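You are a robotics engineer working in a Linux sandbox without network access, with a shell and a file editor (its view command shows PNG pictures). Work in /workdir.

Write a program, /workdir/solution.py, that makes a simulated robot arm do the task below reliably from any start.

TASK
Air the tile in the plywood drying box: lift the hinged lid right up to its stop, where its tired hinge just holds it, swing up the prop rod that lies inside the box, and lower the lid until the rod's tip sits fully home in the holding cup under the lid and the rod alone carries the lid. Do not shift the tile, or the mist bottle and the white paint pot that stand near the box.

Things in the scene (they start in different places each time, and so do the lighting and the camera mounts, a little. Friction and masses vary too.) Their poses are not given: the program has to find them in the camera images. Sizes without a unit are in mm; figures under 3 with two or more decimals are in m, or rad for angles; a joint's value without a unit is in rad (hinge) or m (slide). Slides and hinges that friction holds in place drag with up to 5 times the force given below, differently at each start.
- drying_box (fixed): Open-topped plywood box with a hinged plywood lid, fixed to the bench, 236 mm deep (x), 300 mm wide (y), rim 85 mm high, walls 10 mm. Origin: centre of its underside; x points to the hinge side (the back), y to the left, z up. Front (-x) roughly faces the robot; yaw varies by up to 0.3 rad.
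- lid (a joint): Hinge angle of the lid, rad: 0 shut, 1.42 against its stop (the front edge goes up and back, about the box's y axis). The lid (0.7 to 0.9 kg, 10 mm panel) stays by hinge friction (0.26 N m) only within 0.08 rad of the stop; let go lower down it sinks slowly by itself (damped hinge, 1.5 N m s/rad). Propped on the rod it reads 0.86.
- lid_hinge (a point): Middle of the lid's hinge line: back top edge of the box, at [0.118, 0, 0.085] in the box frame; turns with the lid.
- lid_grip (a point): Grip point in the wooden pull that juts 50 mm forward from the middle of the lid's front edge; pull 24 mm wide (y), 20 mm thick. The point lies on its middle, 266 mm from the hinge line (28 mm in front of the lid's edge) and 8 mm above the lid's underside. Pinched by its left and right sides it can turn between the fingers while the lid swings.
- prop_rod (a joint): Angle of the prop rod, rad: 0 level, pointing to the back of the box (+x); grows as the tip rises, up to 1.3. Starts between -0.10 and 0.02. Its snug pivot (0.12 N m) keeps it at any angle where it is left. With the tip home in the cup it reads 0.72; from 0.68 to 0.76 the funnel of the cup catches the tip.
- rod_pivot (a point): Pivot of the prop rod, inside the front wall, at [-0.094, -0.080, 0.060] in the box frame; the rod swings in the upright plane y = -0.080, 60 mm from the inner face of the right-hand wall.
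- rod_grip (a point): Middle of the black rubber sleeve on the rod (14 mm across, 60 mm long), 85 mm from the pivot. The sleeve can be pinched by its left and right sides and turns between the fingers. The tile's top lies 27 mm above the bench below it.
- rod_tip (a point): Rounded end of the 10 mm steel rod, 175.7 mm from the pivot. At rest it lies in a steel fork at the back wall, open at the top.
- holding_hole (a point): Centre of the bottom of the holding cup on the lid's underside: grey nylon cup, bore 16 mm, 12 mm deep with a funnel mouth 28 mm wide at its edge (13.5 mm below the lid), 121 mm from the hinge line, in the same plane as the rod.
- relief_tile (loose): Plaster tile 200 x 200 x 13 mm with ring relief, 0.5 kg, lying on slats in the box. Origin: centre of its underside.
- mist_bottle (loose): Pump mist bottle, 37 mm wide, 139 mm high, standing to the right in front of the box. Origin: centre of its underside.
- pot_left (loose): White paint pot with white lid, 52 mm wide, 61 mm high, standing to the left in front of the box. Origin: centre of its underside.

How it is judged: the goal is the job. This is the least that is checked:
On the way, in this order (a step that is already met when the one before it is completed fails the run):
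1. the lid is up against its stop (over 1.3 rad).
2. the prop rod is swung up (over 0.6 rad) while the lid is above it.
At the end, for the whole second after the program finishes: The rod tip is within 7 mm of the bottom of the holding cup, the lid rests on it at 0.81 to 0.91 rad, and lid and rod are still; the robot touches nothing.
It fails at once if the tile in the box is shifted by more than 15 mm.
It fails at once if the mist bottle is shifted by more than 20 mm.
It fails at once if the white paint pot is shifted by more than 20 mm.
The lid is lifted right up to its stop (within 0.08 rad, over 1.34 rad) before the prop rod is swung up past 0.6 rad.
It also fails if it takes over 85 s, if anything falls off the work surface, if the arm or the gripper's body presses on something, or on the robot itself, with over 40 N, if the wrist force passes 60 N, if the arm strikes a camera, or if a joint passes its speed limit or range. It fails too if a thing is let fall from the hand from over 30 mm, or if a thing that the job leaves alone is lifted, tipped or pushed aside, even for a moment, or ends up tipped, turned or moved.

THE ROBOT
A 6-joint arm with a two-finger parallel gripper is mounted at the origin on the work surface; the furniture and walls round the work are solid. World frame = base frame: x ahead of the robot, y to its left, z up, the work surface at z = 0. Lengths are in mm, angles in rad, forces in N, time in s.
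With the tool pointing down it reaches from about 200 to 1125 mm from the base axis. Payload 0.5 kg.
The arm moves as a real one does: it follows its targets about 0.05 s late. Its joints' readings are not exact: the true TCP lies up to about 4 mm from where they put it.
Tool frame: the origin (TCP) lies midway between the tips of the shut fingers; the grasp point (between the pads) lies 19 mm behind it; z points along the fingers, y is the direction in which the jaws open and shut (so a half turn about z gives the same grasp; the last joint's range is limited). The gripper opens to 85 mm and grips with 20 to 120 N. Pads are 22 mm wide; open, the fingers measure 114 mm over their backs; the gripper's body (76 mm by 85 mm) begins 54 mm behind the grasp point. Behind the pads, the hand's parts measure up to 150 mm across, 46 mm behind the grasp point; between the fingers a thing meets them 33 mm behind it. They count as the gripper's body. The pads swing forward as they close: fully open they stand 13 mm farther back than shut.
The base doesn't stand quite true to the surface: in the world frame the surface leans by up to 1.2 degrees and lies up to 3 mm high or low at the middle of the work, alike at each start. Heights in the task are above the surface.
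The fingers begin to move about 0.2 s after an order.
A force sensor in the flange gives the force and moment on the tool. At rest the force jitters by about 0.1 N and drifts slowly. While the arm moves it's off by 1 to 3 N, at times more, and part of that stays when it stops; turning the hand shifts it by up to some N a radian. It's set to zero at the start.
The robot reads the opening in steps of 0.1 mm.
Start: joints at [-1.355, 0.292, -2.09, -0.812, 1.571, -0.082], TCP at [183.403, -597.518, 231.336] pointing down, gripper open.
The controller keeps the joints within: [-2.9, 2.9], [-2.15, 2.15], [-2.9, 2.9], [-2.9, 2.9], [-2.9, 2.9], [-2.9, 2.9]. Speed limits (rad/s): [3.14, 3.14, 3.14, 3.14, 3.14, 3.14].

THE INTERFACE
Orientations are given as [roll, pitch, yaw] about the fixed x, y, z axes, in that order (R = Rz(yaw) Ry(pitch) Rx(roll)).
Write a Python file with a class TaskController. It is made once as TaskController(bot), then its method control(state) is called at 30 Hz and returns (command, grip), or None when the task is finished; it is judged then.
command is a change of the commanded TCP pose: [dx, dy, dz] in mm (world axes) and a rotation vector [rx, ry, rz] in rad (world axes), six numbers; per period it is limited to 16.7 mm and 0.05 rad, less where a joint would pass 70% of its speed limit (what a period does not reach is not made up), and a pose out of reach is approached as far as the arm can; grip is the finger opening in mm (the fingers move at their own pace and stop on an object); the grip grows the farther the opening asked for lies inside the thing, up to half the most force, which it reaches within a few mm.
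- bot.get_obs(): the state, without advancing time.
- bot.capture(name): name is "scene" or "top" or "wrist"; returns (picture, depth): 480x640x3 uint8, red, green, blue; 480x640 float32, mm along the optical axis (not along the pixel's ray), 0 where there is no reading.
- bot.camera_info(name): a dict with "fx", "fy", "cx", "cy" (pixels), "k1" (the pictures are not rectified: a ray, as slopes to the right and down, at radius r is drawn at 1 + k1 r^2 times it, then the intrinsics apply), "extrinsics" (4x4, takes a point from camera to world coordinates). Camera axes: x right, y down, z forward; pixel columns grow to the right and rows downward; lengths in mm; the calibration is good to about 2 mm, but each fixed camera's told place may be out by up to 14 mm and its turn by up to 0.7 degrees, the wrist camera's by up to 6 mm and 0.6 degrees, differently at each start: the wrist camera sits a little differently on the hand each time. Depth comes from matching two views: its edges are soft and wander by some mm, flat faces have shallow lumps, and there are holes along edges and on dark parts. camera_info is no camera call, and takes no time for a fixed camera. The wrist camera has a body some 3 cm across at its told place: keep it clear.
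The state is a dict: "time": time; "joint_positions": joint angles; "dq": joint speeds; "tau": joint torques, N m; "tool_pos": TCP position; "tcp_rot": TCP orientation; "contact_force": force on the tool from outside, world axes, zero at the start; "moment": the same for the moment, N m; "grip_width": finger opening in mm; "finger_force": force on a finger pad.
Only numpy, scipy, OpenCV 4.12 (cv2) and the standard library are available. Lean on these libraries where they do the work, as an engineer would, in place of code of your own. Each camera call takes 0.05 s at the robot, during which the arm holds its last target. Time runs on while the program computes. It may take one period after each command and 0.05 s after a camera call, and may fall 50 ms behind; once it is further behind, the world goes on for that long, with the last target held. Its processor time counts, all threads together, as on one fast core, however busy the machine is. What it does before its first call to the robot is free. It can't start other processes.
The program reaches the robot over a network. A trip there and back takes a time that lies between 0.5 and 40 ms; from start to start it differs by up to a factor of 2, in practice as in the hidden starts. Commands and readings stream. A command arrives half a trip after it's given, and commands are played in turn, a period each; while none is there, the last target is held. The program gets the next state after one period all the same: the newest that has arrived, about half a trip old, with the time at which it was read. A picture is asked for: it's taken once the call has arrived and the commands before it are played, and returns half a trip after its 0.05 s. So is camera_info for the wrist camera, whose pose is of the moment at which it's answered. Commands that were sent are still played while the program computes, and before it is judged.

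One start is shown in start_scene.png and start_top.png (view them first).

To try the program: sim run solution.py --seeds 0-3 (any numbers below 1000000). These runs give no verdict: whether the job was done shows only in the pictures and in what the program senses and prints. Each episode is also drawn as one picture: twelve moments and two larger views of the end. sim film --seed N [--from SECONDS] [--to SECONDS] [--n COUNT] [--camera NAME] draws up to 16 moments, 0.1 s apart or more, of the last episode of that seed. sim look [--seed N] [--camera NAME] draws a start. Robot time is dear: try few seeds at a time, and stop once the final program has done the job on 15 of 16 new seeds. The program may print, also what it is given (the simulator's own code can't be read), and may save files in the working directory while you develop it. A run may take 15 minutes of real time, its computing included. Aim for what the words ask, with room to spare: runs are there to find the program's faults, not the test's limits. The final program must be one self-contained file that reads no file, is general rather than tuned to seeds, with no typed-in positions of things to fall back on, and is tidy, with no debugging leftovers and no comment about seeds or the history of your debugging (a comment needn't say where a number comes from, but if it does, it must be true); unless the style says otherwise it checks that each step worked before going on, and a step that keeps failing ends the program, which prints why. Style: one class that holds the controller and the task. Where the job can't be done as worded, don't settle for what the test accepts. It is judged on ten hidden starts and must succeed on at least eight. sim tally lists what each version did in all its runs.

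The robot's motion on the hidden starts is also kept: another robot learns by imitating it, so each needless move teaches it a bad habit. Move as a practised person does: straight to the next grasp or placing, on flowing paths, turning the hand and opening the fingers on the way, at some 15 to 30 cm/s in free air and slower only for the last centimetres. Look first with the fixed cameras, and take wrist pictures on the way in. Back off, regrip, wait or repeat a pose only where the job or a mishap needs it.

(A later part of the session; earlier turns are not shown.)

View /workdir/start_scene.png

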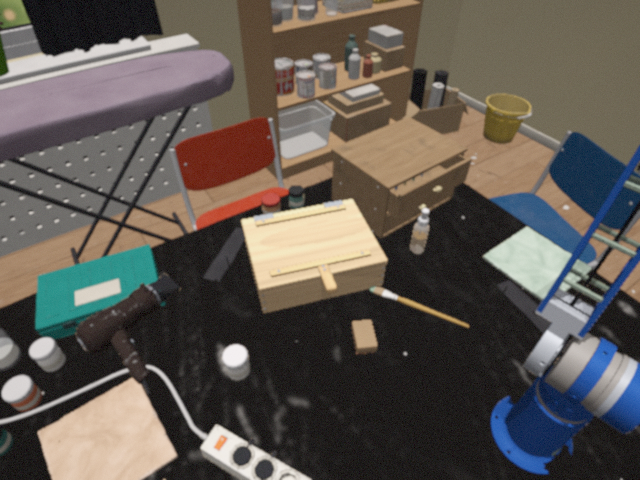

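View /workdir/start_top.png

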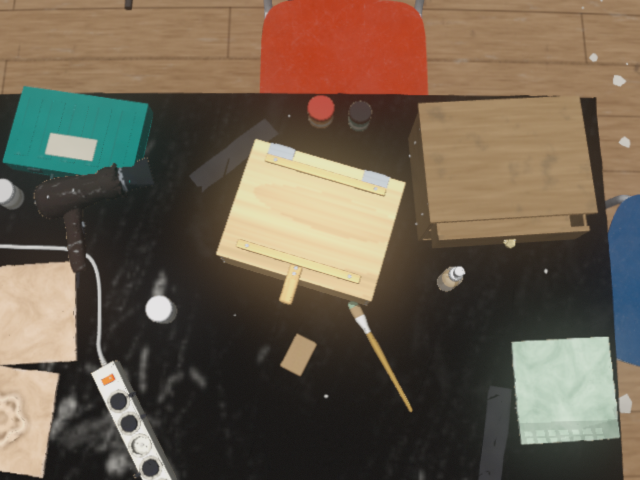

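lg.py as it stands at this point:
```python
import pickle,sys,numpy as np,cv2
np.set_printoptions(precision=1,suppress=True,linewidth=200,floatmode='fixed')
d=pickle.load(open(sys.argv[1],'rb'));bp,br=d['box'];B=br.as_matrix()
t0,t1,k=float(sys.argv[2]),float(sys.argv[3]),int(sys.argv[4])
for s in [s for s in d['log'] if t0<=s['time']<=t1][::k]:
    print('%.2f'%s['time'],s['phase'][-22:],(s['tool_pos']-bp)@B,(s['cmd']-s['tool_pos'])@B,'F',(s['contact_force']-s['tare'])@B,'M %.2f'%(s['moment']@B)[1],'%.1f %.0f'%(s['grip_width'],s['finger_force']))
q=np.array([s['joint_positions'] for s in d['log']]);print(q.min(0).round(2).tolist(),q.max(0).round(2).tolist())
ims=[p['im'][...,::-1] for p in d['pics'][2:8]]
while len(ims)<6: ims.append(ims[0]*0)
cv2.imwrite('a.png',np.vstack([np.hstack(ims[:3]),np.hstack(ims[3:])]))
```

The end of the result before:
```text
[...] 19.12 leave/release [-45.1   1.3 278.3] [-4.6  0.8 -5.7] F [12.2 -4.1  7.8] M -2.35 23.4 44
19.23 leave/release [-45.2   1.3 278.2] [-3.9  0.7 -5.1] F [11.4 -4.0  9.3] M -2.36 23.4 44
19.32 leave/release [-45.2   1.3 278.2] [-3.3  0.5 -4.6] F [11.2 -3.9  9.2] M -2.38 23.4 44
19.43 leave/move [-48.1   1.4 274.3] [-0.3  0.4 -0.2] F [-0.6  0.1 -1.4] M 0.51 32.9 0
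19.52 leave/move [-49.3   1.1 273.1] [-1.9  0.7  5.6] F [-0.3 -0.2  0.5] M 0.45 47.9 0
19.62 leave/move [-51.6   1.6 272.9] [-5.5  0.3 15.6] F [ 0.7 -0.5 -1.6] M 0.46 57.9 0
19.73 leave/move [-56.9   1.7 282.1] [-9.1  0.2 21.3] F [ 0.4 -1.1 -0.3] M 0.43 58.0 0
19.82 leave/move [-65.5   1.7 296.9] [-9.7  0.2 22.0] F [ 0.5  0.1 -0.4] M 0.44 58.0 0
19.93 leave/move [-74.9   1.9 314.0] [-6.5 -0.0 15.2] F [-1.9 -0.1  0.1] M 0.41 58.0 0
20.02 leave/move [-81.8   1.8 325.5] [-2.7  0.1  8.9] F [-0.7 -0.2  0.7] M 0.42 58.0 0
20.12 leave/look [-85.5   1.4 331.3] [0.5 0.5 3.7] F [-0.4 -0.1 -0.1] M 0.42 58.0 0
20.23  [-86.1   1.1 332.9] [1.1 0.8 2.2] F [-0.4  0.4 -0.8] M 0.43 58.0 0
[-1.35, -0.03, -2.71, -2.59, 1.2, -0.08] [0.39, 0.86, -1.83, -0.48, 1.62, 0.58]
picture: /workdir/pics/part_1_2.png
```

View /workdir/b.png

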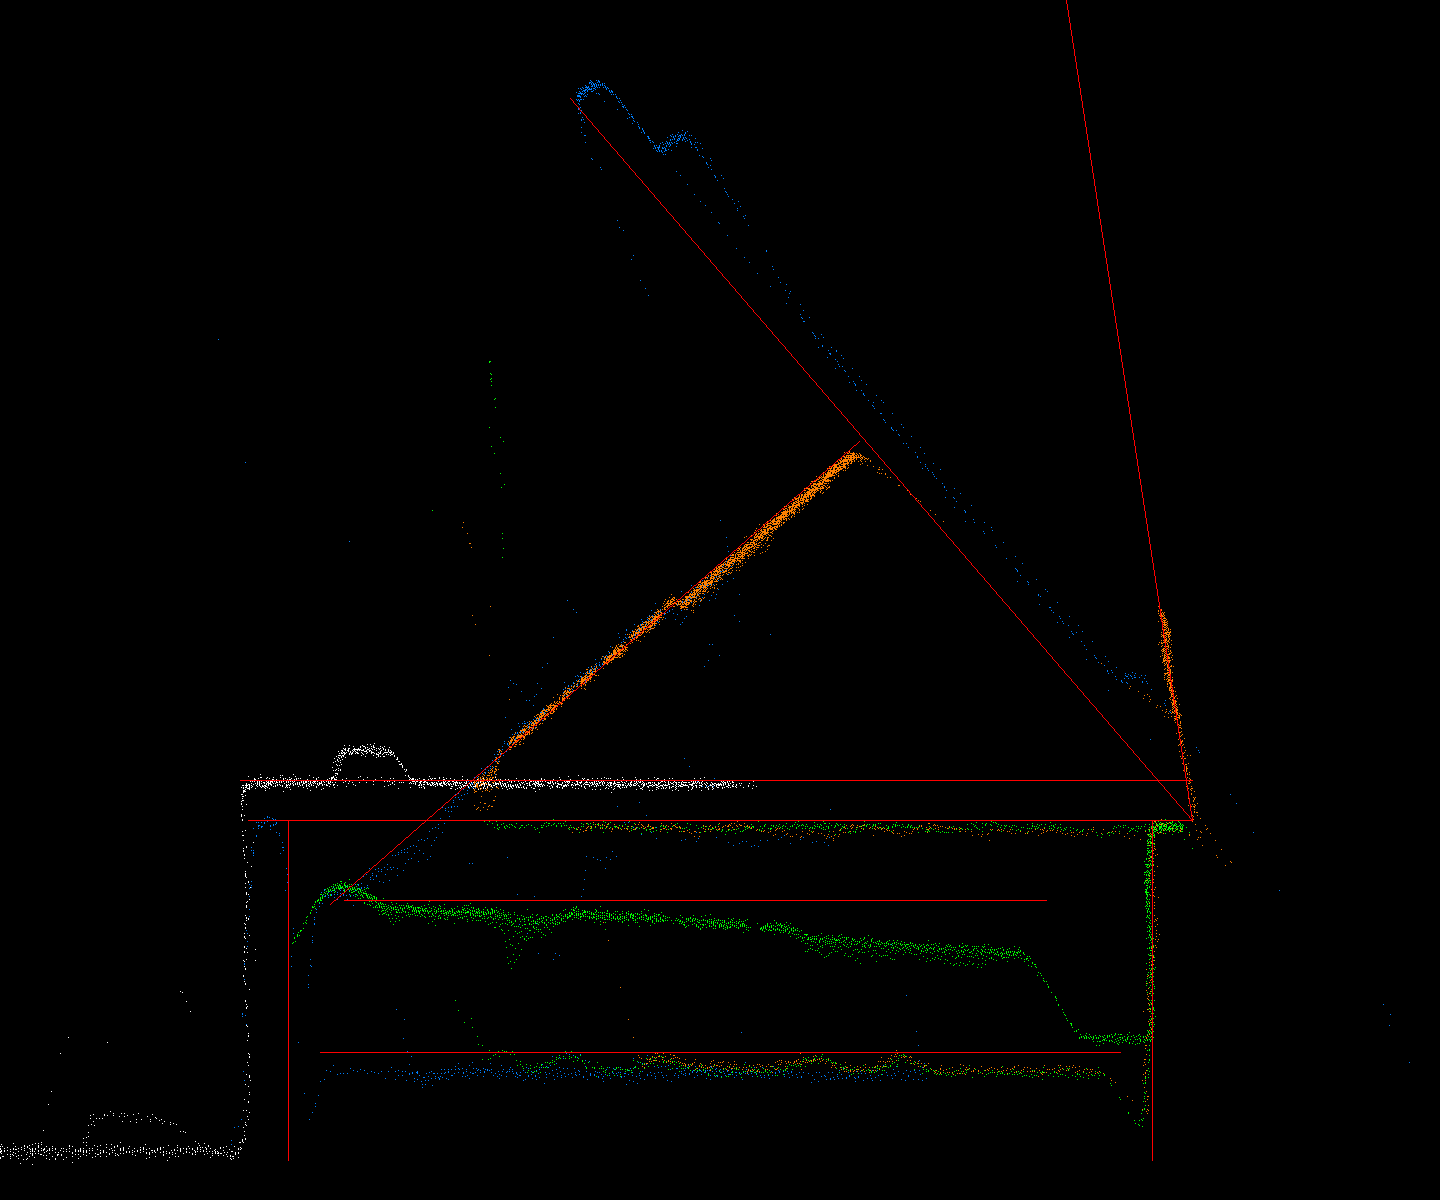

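View /workdir/pics/part_1_2.png

```bash
cd /workdir; python3 lg.py data/b_594_182.pkl 5.3 9.6 2; python3 lg.py data/b_594_182.pkl 16.4 19.6 2 | cut -c1-130
```

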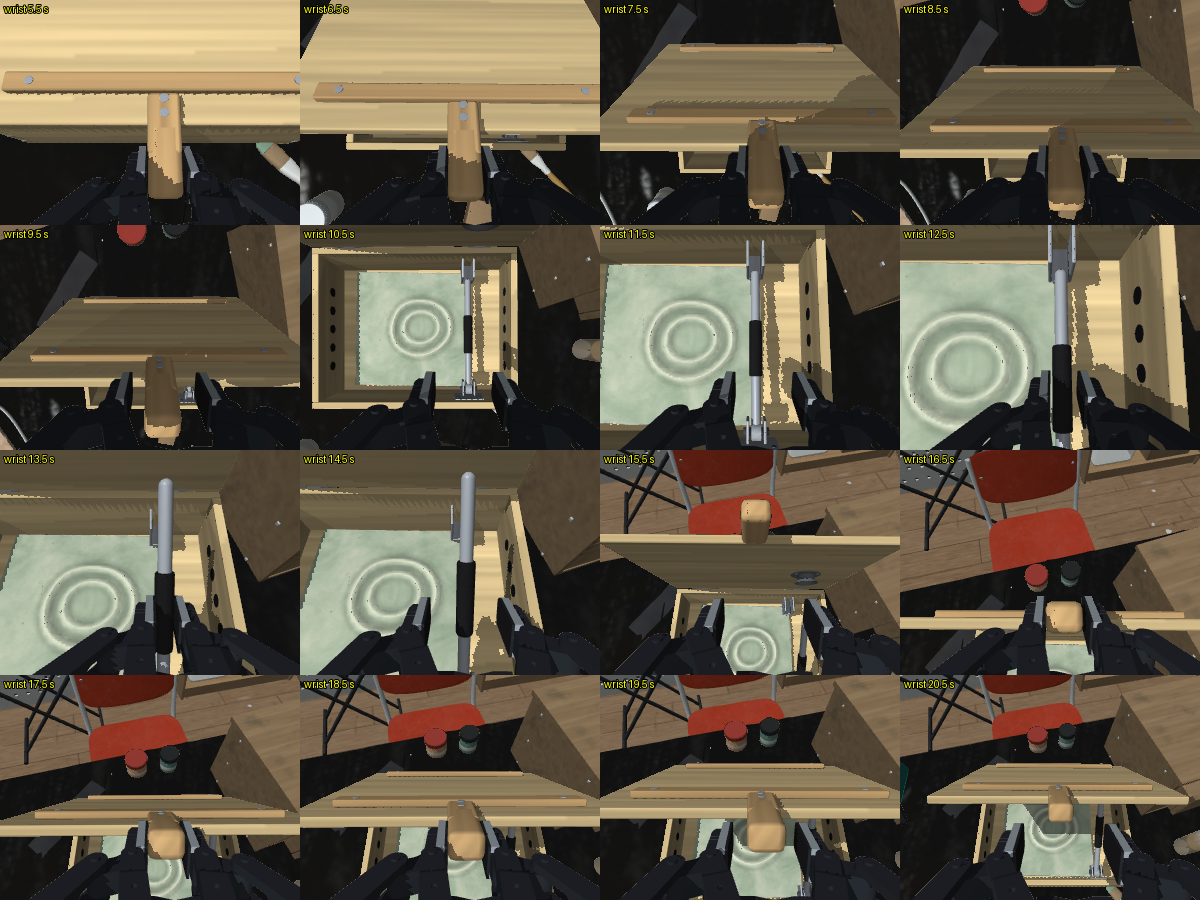

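```text
5.31 take_shut_lid/pinch [-140.9   -0.2   80.6] [-0.4  0.8 -2.2] F [-5.7  3.4  5.0] M 0.65 23.0 62
5.38 se_lid/swing_lid/swing [-140.9   -0.2   80.6] [-0.4  0.8 -1.4] F [-5.0  2.7  4.5] M 0.59 23.0 62
5.44 se_lid/swing_lid/swing [-140.9   -0.2   80.6] [-0.5  0.9  1.8] F [-4.9  2.4  4.7] M 0.62 23.0 62
5.51 se_lid/swing_lid/swing [-140.9   -0.2   80.6] [-0.4  0.9  7.7] F [-4.4  2.8  5.2] M 0.24 23.0 62
5.58 se_lid/swing_lid/swing [-141.2   -0.2   81.1] [ 0.3  0.9 15.7] F [-1.8  2.7 -4.9] M 0.31 23.0 61
5.64 se_lid/swing_lid/swing [-141.2   -0.2   86.0] [ 1.3  0.9 21.6] F [-1.8  4.1 -7.7] M 0.63 23.0 60
5.71 se_lid/swing_lid/swing [-141.1   -0.2   93.9] [ 2.8  1.0 24.7] F [  0.9   4.9 -12.6] M 0.86 23.0 60
5.78 se_lid/swing_lid/swing [-140.4   -0.2  104.2] [ 4.5  1.2 25.3] F [  9.9   7.5 -14.6] M 0.72 23.0 60
5.84 se_lid/swing_lid/swing [-139.1   -0.1  115.1] [ 6.1  1.5 25.2] F [  7.9   7.3 -14.1] M 1.15 23.0 60
5.91 se_lid/swing_lid/swing [-137.4   -0.1  125.8] [ 7.6  1.8 25.1] F [  6.5   8.4 -16.0] M 1.19 23.0 60
5.97 se_lid/swing_lid/swing [-135.3   -0.1  136.2] [ 9.1  2.0 25.2] F [  3.4   5.9 -16.2] M 1.42 23.0 60
6.04 se_lid/swing_lid/swing [-132.8   -0.1  146.4] [10.7  2.1 25.3] F [  4.7   4.4 -14.9] M 1.46 23.0 60
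6.11 se_lid/swing_lid/swing [-129.9   -0.1  156.3] [12.3  2.2 25.5] F [  2.0   6.3 -14.2] M 1.91 23.0 61
6.17 se_lid/swing_lid/swing [-126.7   -0.1  165.9] [14.0  2.3 25.8] F [ -0.2   4.8 -13.3] M 2.07 23.0 61
6.24 se_lid/swing_lid/swing [-123.2   -0.1  175.0] [15.7  2.4 26.4] F [-4.2  5.5 -9.6] M 2.63 23.0 61
6.31 se_lid/swing_lid/swing [-119.4   -0.1  183.8] [17.6  2.4 27.1] F [ -4.3   3.6 -13.6] M 2.50 23.0 61
6.38 se_lid/swing_lid/swing [-115.4   -0.0  192.4] [19.3  2.5 27.9] F [-13.0   4.9  -7.7] M 3.79 23.0 62
6.44 se_lid/swing_lid/swing [-111.1   -0.0  200.7] [21.0  2.7 28.9] F [-11.1   3.9  -8.1] M 3.51 23.0 62
6.51 se_lid/swing_lid/swing [-106.1   -0.0  209.3] [22.4  2.8 29.3] F [-17.7   2.5  -4.1] M 4.43 23.0 63
6.58 se_lid/swing_lid/swing [-100.7   -0.0  217.9] [23.5  3.0 29.6] F [-18.7   3.7  -3.8] M 4.17 23.0 63
6.64 se_lid/swing_lid/swing [-94.5   0.0 226.7] [24.0  3.3 29.7] F [-29.5   2.5   5.8] M 6.06 23.0 65
6.71 se_lid/swing_lid/swing [-87.3   0.0 235.9] [24.2  3.4 29.0] F [-23.7   0.7   3.0] M 4.74 23.0 64
6.78 se_lid/swing_lid/swing [-79.3   0.0 245.3] [23.8  3.6 27.8] F [-23.5   3.4   3.8] M 5.09 23.0 65
6.84 se_lid/swing_lid/swing [-70.8   0.1 254.4] [23.3  3.8 26.4] F [-20.1   3.0   0.7] M 4.72 23.0 65
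6.91 se_lid/swing_lid/swing [-61.9   0.1 263.1] [23.0  4.0 24.9] F [-19.1   1.9   1.2] M 4.31 23.0 65
6.97 se_lid/swing_lid/swing [-52.6   0.1 271.3] [22.6  4.2 23.6] F [-18.4   3.1   3.8] M 4.29 23.0 65
7.04 se_lid/swing_lid/swing [-43.8   0.2 278.8] [23.5  4.2 21.7] F [  5.7   1.3 -22.9] M 1.21 23.0 62
7.11 se_lid/swing_lid/swing [-35.1   0.2 285.5] [24.6  4.1 20.3] F [ -4.2   3.6 -12.1] M 2.41 23.0 63
7.17 se_lid/swing_lid/swing [-24.9   0.2 292.6] [24.3  4.2 18.4] F [-7.7  2.9 -8.2] M 2.73 23.0 64
7.24 se_lid/swing_lid/swing [-14.5   0.3 299.1] [24.0  4.2 16.6] F [-7.2  1.4 -9.7] M 2.63 23.0 65
7.31 se_lid/swing_lid/swing [ -4.2   0.3 304.9] [23.9  4.3 15.2] F [-9.4  1.6 -3.9] M 2.95 23.0 65
7.38 se_lid/swing_lid/swing [  6.4   0.3 310.3] [23.7  4.3 13.9] F [-8.6  1.6 -5.7] M 2.79 23.0 65
7.44 se_lid/swing_lid/swing [ 17.0   0.4 315.1] [23.6  4.4 12.7] F [-7.4  3.2 -4.1] M 2.77 23.0 66
7.51 se_lid/swing_lid/swing [ 27.8   0.4 319.4] [23.5  4.4 11.5] F [-7.4  0.8 -3.4] M 2.72 23.0 66
7.58 se_lid/swing_lid/swing [ 38.7   0.4 323.2] [23.2  4.5 10.2] F [-7.4  2.0 -5.2] M 2.57 23.0 66
7.64 se_lid/swing_lid/swing [ 49.7   0.5 326.5] [20.7  4.5  8.7] F [-8.8  2.4 -1.4] M 2.94 23.0 67
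7.71 se_lid/swing_lid/swing [ 60.2   0.5 329.1] [16.2  4.5  6.9] F [-3.7  2.2 -4.9] M 2.25 23.0 67
7.78 se_lid/swing_lid/swing [ 68.5   0.5 330.9] [11.3  4.5  5.6] F [-4.0  2.0 -3.4] M 2.37 23.0 68
7.84 se_lid/swing_lid/swing [ 74.0   0.5 332.0] [7.0 4.5 4.8] F [-3.2  3.9 -3.8] M 2.13 23.0 68
7.91 se_lid/swing_lid/swing [ 76.7   0.5 332.4] [5.5 4.5 4.4] F [-3.0  2.1 -3.5] M 2.10 23.0 68
7.97 se_lid/swing_lid/swing [ 77.5   0.5 332.5] [5.8 4.5 4.5] F [-2.6  2.0 -2.7] M 2.25 23.0 68
8.04 se_lid/swing_lid/swing [ 78.3   0.5 332.7] [6.2 4.5 4.5] F [-3.8  2.3 -2.9] M 2.33 23.0 68
8.11 se_lid/swing_lid/swing [ 79.5   0.6 332.9] [6.3 4.5 4.4] F [-2.4  2.5 -4.0] M 1.92 23.0 68
8.18 se_lid/swing_lid/swing [ 80.6   0.6 333.0] [6.3 4.5 4.4] F [-2.7  2.7 -3.0] M 2.20 23.0 68
8.24 se_lid/swing_lid/swing [ 81.8   0.6 333.2] [6.3 4.5 4.3] F [-2.3  3.3 -5.0] M 1.76 23.0 68
8.31 se_lid/swing_lid/swing [ 83.0   0.6 333.4] [6.2 4.5 4.2] F [-3.4  2.8 -3.2] M 2.14 23.0 68
8.38 se_lid/swing_lid/swing [ 84.2   0.6 333.6] [6.2 4.5 4.2] F [-2.7  2.2 -3.0] M 1.92 23.0 68
8.44 se_lid/swing_lid/swing [ 85.4   0.6 333.7] [6.1 4.5 4.0] F [-2.9  3.0 -4.4] M 2.05 23.0 68
8.51 se_lid/swing_lid/swing [ 86.6   0.6 333.9] [6.1 4.5 3.9] F [-2.0  2.5 -4.6] M 1.80 23.0 68
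8.57 se_lid/swing_lid/swing [ 87.9   0.6 334.0] [6.1 4.5 3.9] F [-3.0  2.4 -3.3] M 2.21 23.0 68
8.64 se_lid/swing_lid/swing [ 89.1   0.6 334.2] [6.0 4.5 3.8] F [-3.1  2.8 -3.3] M 1.83 23.0 68
8.71 se_lid/swing_lid/swing [ 90.3   0.6 334.3] [6.0 4.5 3.7] F [-3.0  2.3 -3.1] M 2.10 23.0 68
8.78 se_lid/swing_lid/swing [ 91.4   0.6 334.4] [6.1 4.5 3.7] F [-3.0  3.0 -2.8] M 2.34 23.0 69
8.84 se_lid/swing_lid/swing [ 92.7   0.6 334.6] [5.9 4.5 3.6] F [-2.6  2.0 -2.8] M 1.98 23.0 69
8.91 raise_lid/release [ 92.9   0.6 334.6] [6.0 4.6 3.7] F [-12.9   2.5   1.2] M 3.50 23.0 69
8.97 raise_lid/release [ 92.9   0.6 334.5] [5.4 4.8 3.7] F [-16.5   2.4   1.6] M 3.95 23.0 69
9.04 raise_lid/release [ 92.9   0.6 334.5] [4.8 5.0 3.7] F [-14.9   1.9   0.9] M 3.69 23.0 69
9.11 raise_lid/release [ 92.9   0.6 334.5] [4.2 5.2 3.7] F [-14.7   1.4   1.0] M 3.67 23.0 69
9.18 raise_lid/release [ 94.2   0.4 335.3] [2.8 5.4 2.9] F [ 5.8 -0.8 -3.6] M -0.15 27.8 0
9.24 take_rod/move [ 95.4   0.4 336.4] [-0.4  5.4  2.1] F [ 3.8 -0.3 -4.1] M -0.01 37.6 0
9.31 take_rod/move [ 95.6   0.7 336.5] [-5.1  5.0  2.7] F [ 3.7  0.8 -4.9] M -0.01 47.5 0
9.38 take_rod/move [ 96.1   1.2 337.4] [-12.7   4.3   2.8] F [ 4.3 -0.9 -3.9] M -0.10 57.0 0
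9.44 take_rod/move [ 91.5   1.8 337.7] [-17.9   3.0   3.2] F [ 5.4 -0.0 -2.7] M -0.11 57.5 0
9.51 take_rod/move [ 82.8   2.2 338.2] [-21.8   1.2   2.5] F [ 4.8  0.4 -3.8] M -0.08 48.5 0
9.57 take_rod/move [ 71.8   2.8 338.7] [-25.6  -1.9   0.1] F [ 6.1  1.9 -1.7] M -0.07 42.1 0
[-1.35, -0.03, -2.75, -2.61, 1.57, -0.24] [0.23, 0.9, -1.75, -0.45, 1.76, -0.03]
16.43 take_open_lid/pinch [ 96.2  -0.9 340.2] [ 0.6  1.6 -1.3] F [-0.1 -0.6  0.1] M 0.39 58.0 0
16.49 take_open_lid/pinch [ 96.1  -0.2 340.2] [ 0.8  1.1 -1.5] F [-0.1  0.3 -0.1] M 0.38 53.3 0
16.56 take_open_lid/pinch [ 96.3   0.1 339.9] [ 0.7  0.7 -1.4] F [ 0.0 -0.0 -0.4] M 0.41 43.5 0
16.62 take_open_lid/pinch [ 96.6   0.3 339.6] [ 0.4  0.5 -1.1] F [0.1 0.2 0.5] M 0.37 33.5 0
16.69 take_open_lid/pinch [ 96.8   0.5 339.4] [ 0.2  0.3 -0.8] F [-5.3  7.9  4.0] M 0.76 23.8 9
16.76 take_open_lid/pinch [ 96.7   0.5 339.4] [ 0.3  0.3 -0.9] F [-7.5  0.6  4.7] M 0.80 23.4 45
16.82 er_lid/swing_lid/swing [ 96.7   0.5 339.4] [-1.5  0.3 -1.0] F [-7.1  0.4  3.9] M 0.83 23.4 45
16.89 er_lid/swing_lid/swing [ 96.7   0.5 339.4] [-5.8  0.4 -1.6] F [-6.9  0.6  4.1] M 0.83 23.4 45
16.96 er_lid/swing_lid/swing [ 96.5   0.5 339.4] [-12.6   0.4  -2.6] F [2.6 0.3 3.3] M -0.08 23.4 45
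17.02 er_lid/swing_lid/swing [ 93.2   0.5 339.0] [-18.9   0.3  -4.0] F [ 6.7 -2.0  4.0] M -1.16 23.4 45
17.09 er_lid/swing_lid/swing [ 85.6   0.5 337.7] [-22.2   0.3  -5.3] F [ 7.5 -4.9  3.0] M -1.46 23.4 45
17.16 er_lid/swing_lid/swing [ 75.2   0.4 335.6] [-22.7   0.2  -6.2] F [ 8.6 -5.9  3.7] M -1.48 23.4 45
17.23 er_lid/swing_lid/swing [ 63.9   0.4 332.8] [-22.2   0.2  -7.0] F [ 7.6 -5.2  1.8] M -1.43 23.4 45
17.29 er_lid/swing_lid/swing [ 52.9   0.3 329.6] [-21.7   0.1  -7.7] F [ 7.2 -6.3  3.2] M -1.43 23.4 45
17.36 er_lid/swing_lid/swing [ 42.2   0.3 326.0] [-21.3   0.0  -8.6] F [ 6.7 -6.6  2.2] M -1.39 23.4 46
17.43 er_lid/swing_lid/swing [ 31.7   0.3 322.0] [-21.0  -0.1  -9.4] F [ 5.6 -5.6  3.1] M -1.43 23.4 46
17.49 er_lid/swing_lid/swing [ 21.4   0.2 317.6] [-20.7  -0.2 -10.2] F [ 6.2 -5.6  4.3] M -1.45 23.4 46
17.56 er_lid/swing_lid/swing [ 11.3   0.2 312.7] [-18.8  -0.2 -10.1] F [ 6.2 -3.6  4.1] M -1.46 23.4 46
17.62 er_lid/swing_lid/swing [  1.8   0.2 307.7] [-14.9  -0.2  -8.6] F [ 4.5 -4.1  3.9] M -1.30 23.4 46
17.69 er_lid/swing_lid/swing [ -6.2   0.2 303.1] [-10.3  -0.2  -6.3] F [ 6.7 -3.8 -0.1] M -1.01 23.4 46
17.76 er_lid/swing_lid/swing [-11.9   0.1 299.7] [-7.1 -0.3 -4.6] F [ 7.0 -4.4 -3.2] M -0.63 23.4 46
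17.82 er_lid/swing_lid/swing [-15.4   0.1 297.6] [-5.8 -0.4 -4.4] F [10.4 -4.1 -7.4] M -0.42 23.4 45
17.89 er_lid/swing_lid/swing [-17.8   0.1 296.0] [-5.5 -0.5 -4.9] F [10.6 -4.0 -7.1] M -0.42 23.4 45
17.96 er_lid/swing_lid/swing [-19.9   0.1 294.6] [-5.7 -0.6 -5.6] F [ 8.8 -3.8 -6.6] M -0.51 23.4 46
18.02 er_lid/swing_lid/swing [-21.9   0.1 293.3] [-5.9 -0.7 -6.2] F [ 8.1 -3.5 -4.5] M -0.60 23.4 46
18.09 er_lid/swing_lid/swing [-23.9   0.1 291.9] [-6.1 -0.8 -6.7] F [ 8.0 -4.2 -3.3] M -0.61 23.4 46
18.16 er_lid/swing_lid/swing [-26.1   0.1 290.4] [-6.2 -0.8 -7.1] F [ 7.0 -3.8 -2.1] M -0.72 23.4 46
18.23 er_lid/swing_lid/swing [-28.2   0.1 288.8] [-5.1 -0.9 -6.6] F [ 5.6 -3.9 -1.4] M -0.72 23.4 46
18.29 er_lid/swing_lid/swing [-30.1   0.1 287.5] [-4.2 -0.9 -6.0] F [ 5.3 -3.5 -1.3] M -0.66 23.4 47
18.36 er_lid/swing_lid/swing [-31.1   0.1 286.7] [-4.0 -1.0 -6.1] F [ 4.3 -3.1 -0.1] M -0.68 23.4 47
18.43 er_lid/swing_lid/swing [-31.8   0.1 286.2] [-4.2 -1.0 -6.3] F [ 4.4 -2.8 -0.3] M -0.71 23.4 47
18.49 er_lid/swing_lid/swing [-32.7   0.1 285.5] [-4.2 -1.0 -6.5] F [ 4.0 -2.7  0.3] M -0.70 23.4 47
18.56 er_lid/swing_lid/swing [-33.7   0.1 284.7] [-4.1 -1.0 -6.4] F [ 3.7 -3.0  0.5] M -0.72 23.4 47
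18.62 er_lid/swing_lid/swing [-35.1   0.1 283.7] [-3.6 -1.1 -6.1] F [ 2.9 -1.8  1.8] M -0.85 23.4 47
18.69 er_lid/swing_lid/swing [-36.5   0.1 282.5] [-3.1 -1.1 -5.7] F [ 2.1 -0.5  4.3] M -0.84 23.4 48
18.76 er_lid/swing_lid/swing [-38.0   0.1 281.3] [-2.6 -1.1 -5.3] F [0.8 0.8 5.0] M -0.84 23.4 48
18.82 er_lid/swing_lid/swing [-39.3   0.2 280.3] [-2.3 -1.1 -4.8] F [0.0 2.3 6.6] M -0.96 23.4 48
18.89 er_lid/swing_lid/swing [-40.5   0.2 279.3] [-2.0 -1.1 -4.5] F [-1.0  2.4  6.6] M -0.85 23.4 48
18.96 er_lid/swing_lid/swing [-41.6   0.2 278.3] [-1.9 -1.1 -4.2] F [0.4 2.1 5.7] M -0.84 23.4 48
19.02 er_lid/swing_lid/swing [-42.6   0.2 277.5] [-1.9 -1.1 -4.1] F [1.2 2.9 5.1] M -1.05 23.4 48
19.09 er_lid/swing_lid/swing [-42.9   0.2 277.3] [-2.5 -1.0 -4.6] F [5.2 3.7 5.8] M -1.53 23.4 48
19.16 er_lid/swing_lid/swing [-43.0   0.2 277.2] [-3.3 -0.9 -5.3] F [7.1 4.1 6.4] M -1.80 23.4 48
19.23 er_lid/swing_lid/swing [-43.1   0.2 277.1] [-4.1 -0.8 -6.0] F [9.9 3.9 7.2] M -2.02 23.4 47
19.29 leave/release [-43.2   0.2 277.0] [-4.2 -0.7 -6.2] F [12.2  3.8  7.4] M -2.23 23.4 47
19.36 leave/release [-43.3   0.2 276.9] [-3.6 -0.6 -5.9] F [12.2  4.0  9.0] M -2.29 23.4 47
19.43 leave/release [-43.3   0.2 276.9] [-3.2 -0.5 -5.5] F [11.4  3.9  9.5] M -2.19 23.4 48
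19.49 leave/release [-43.3   0.2 276.9] [-2.8 -0.5 -5.2] F [11.5  3.8  9.6] M -2.20 23.4 48
19.56 leave/release [-45.0  -0.0 274.2] [-0.8 -0.3 -2.4] F [-0.4 -0.1 -2.1] M 0.58 28.2 0
[-1.35, -0.03, -2.75, -2.61, 1.57, -0.24] [0.23, 0.9, -1.75, -0.45, 1.76, -0.03]
```

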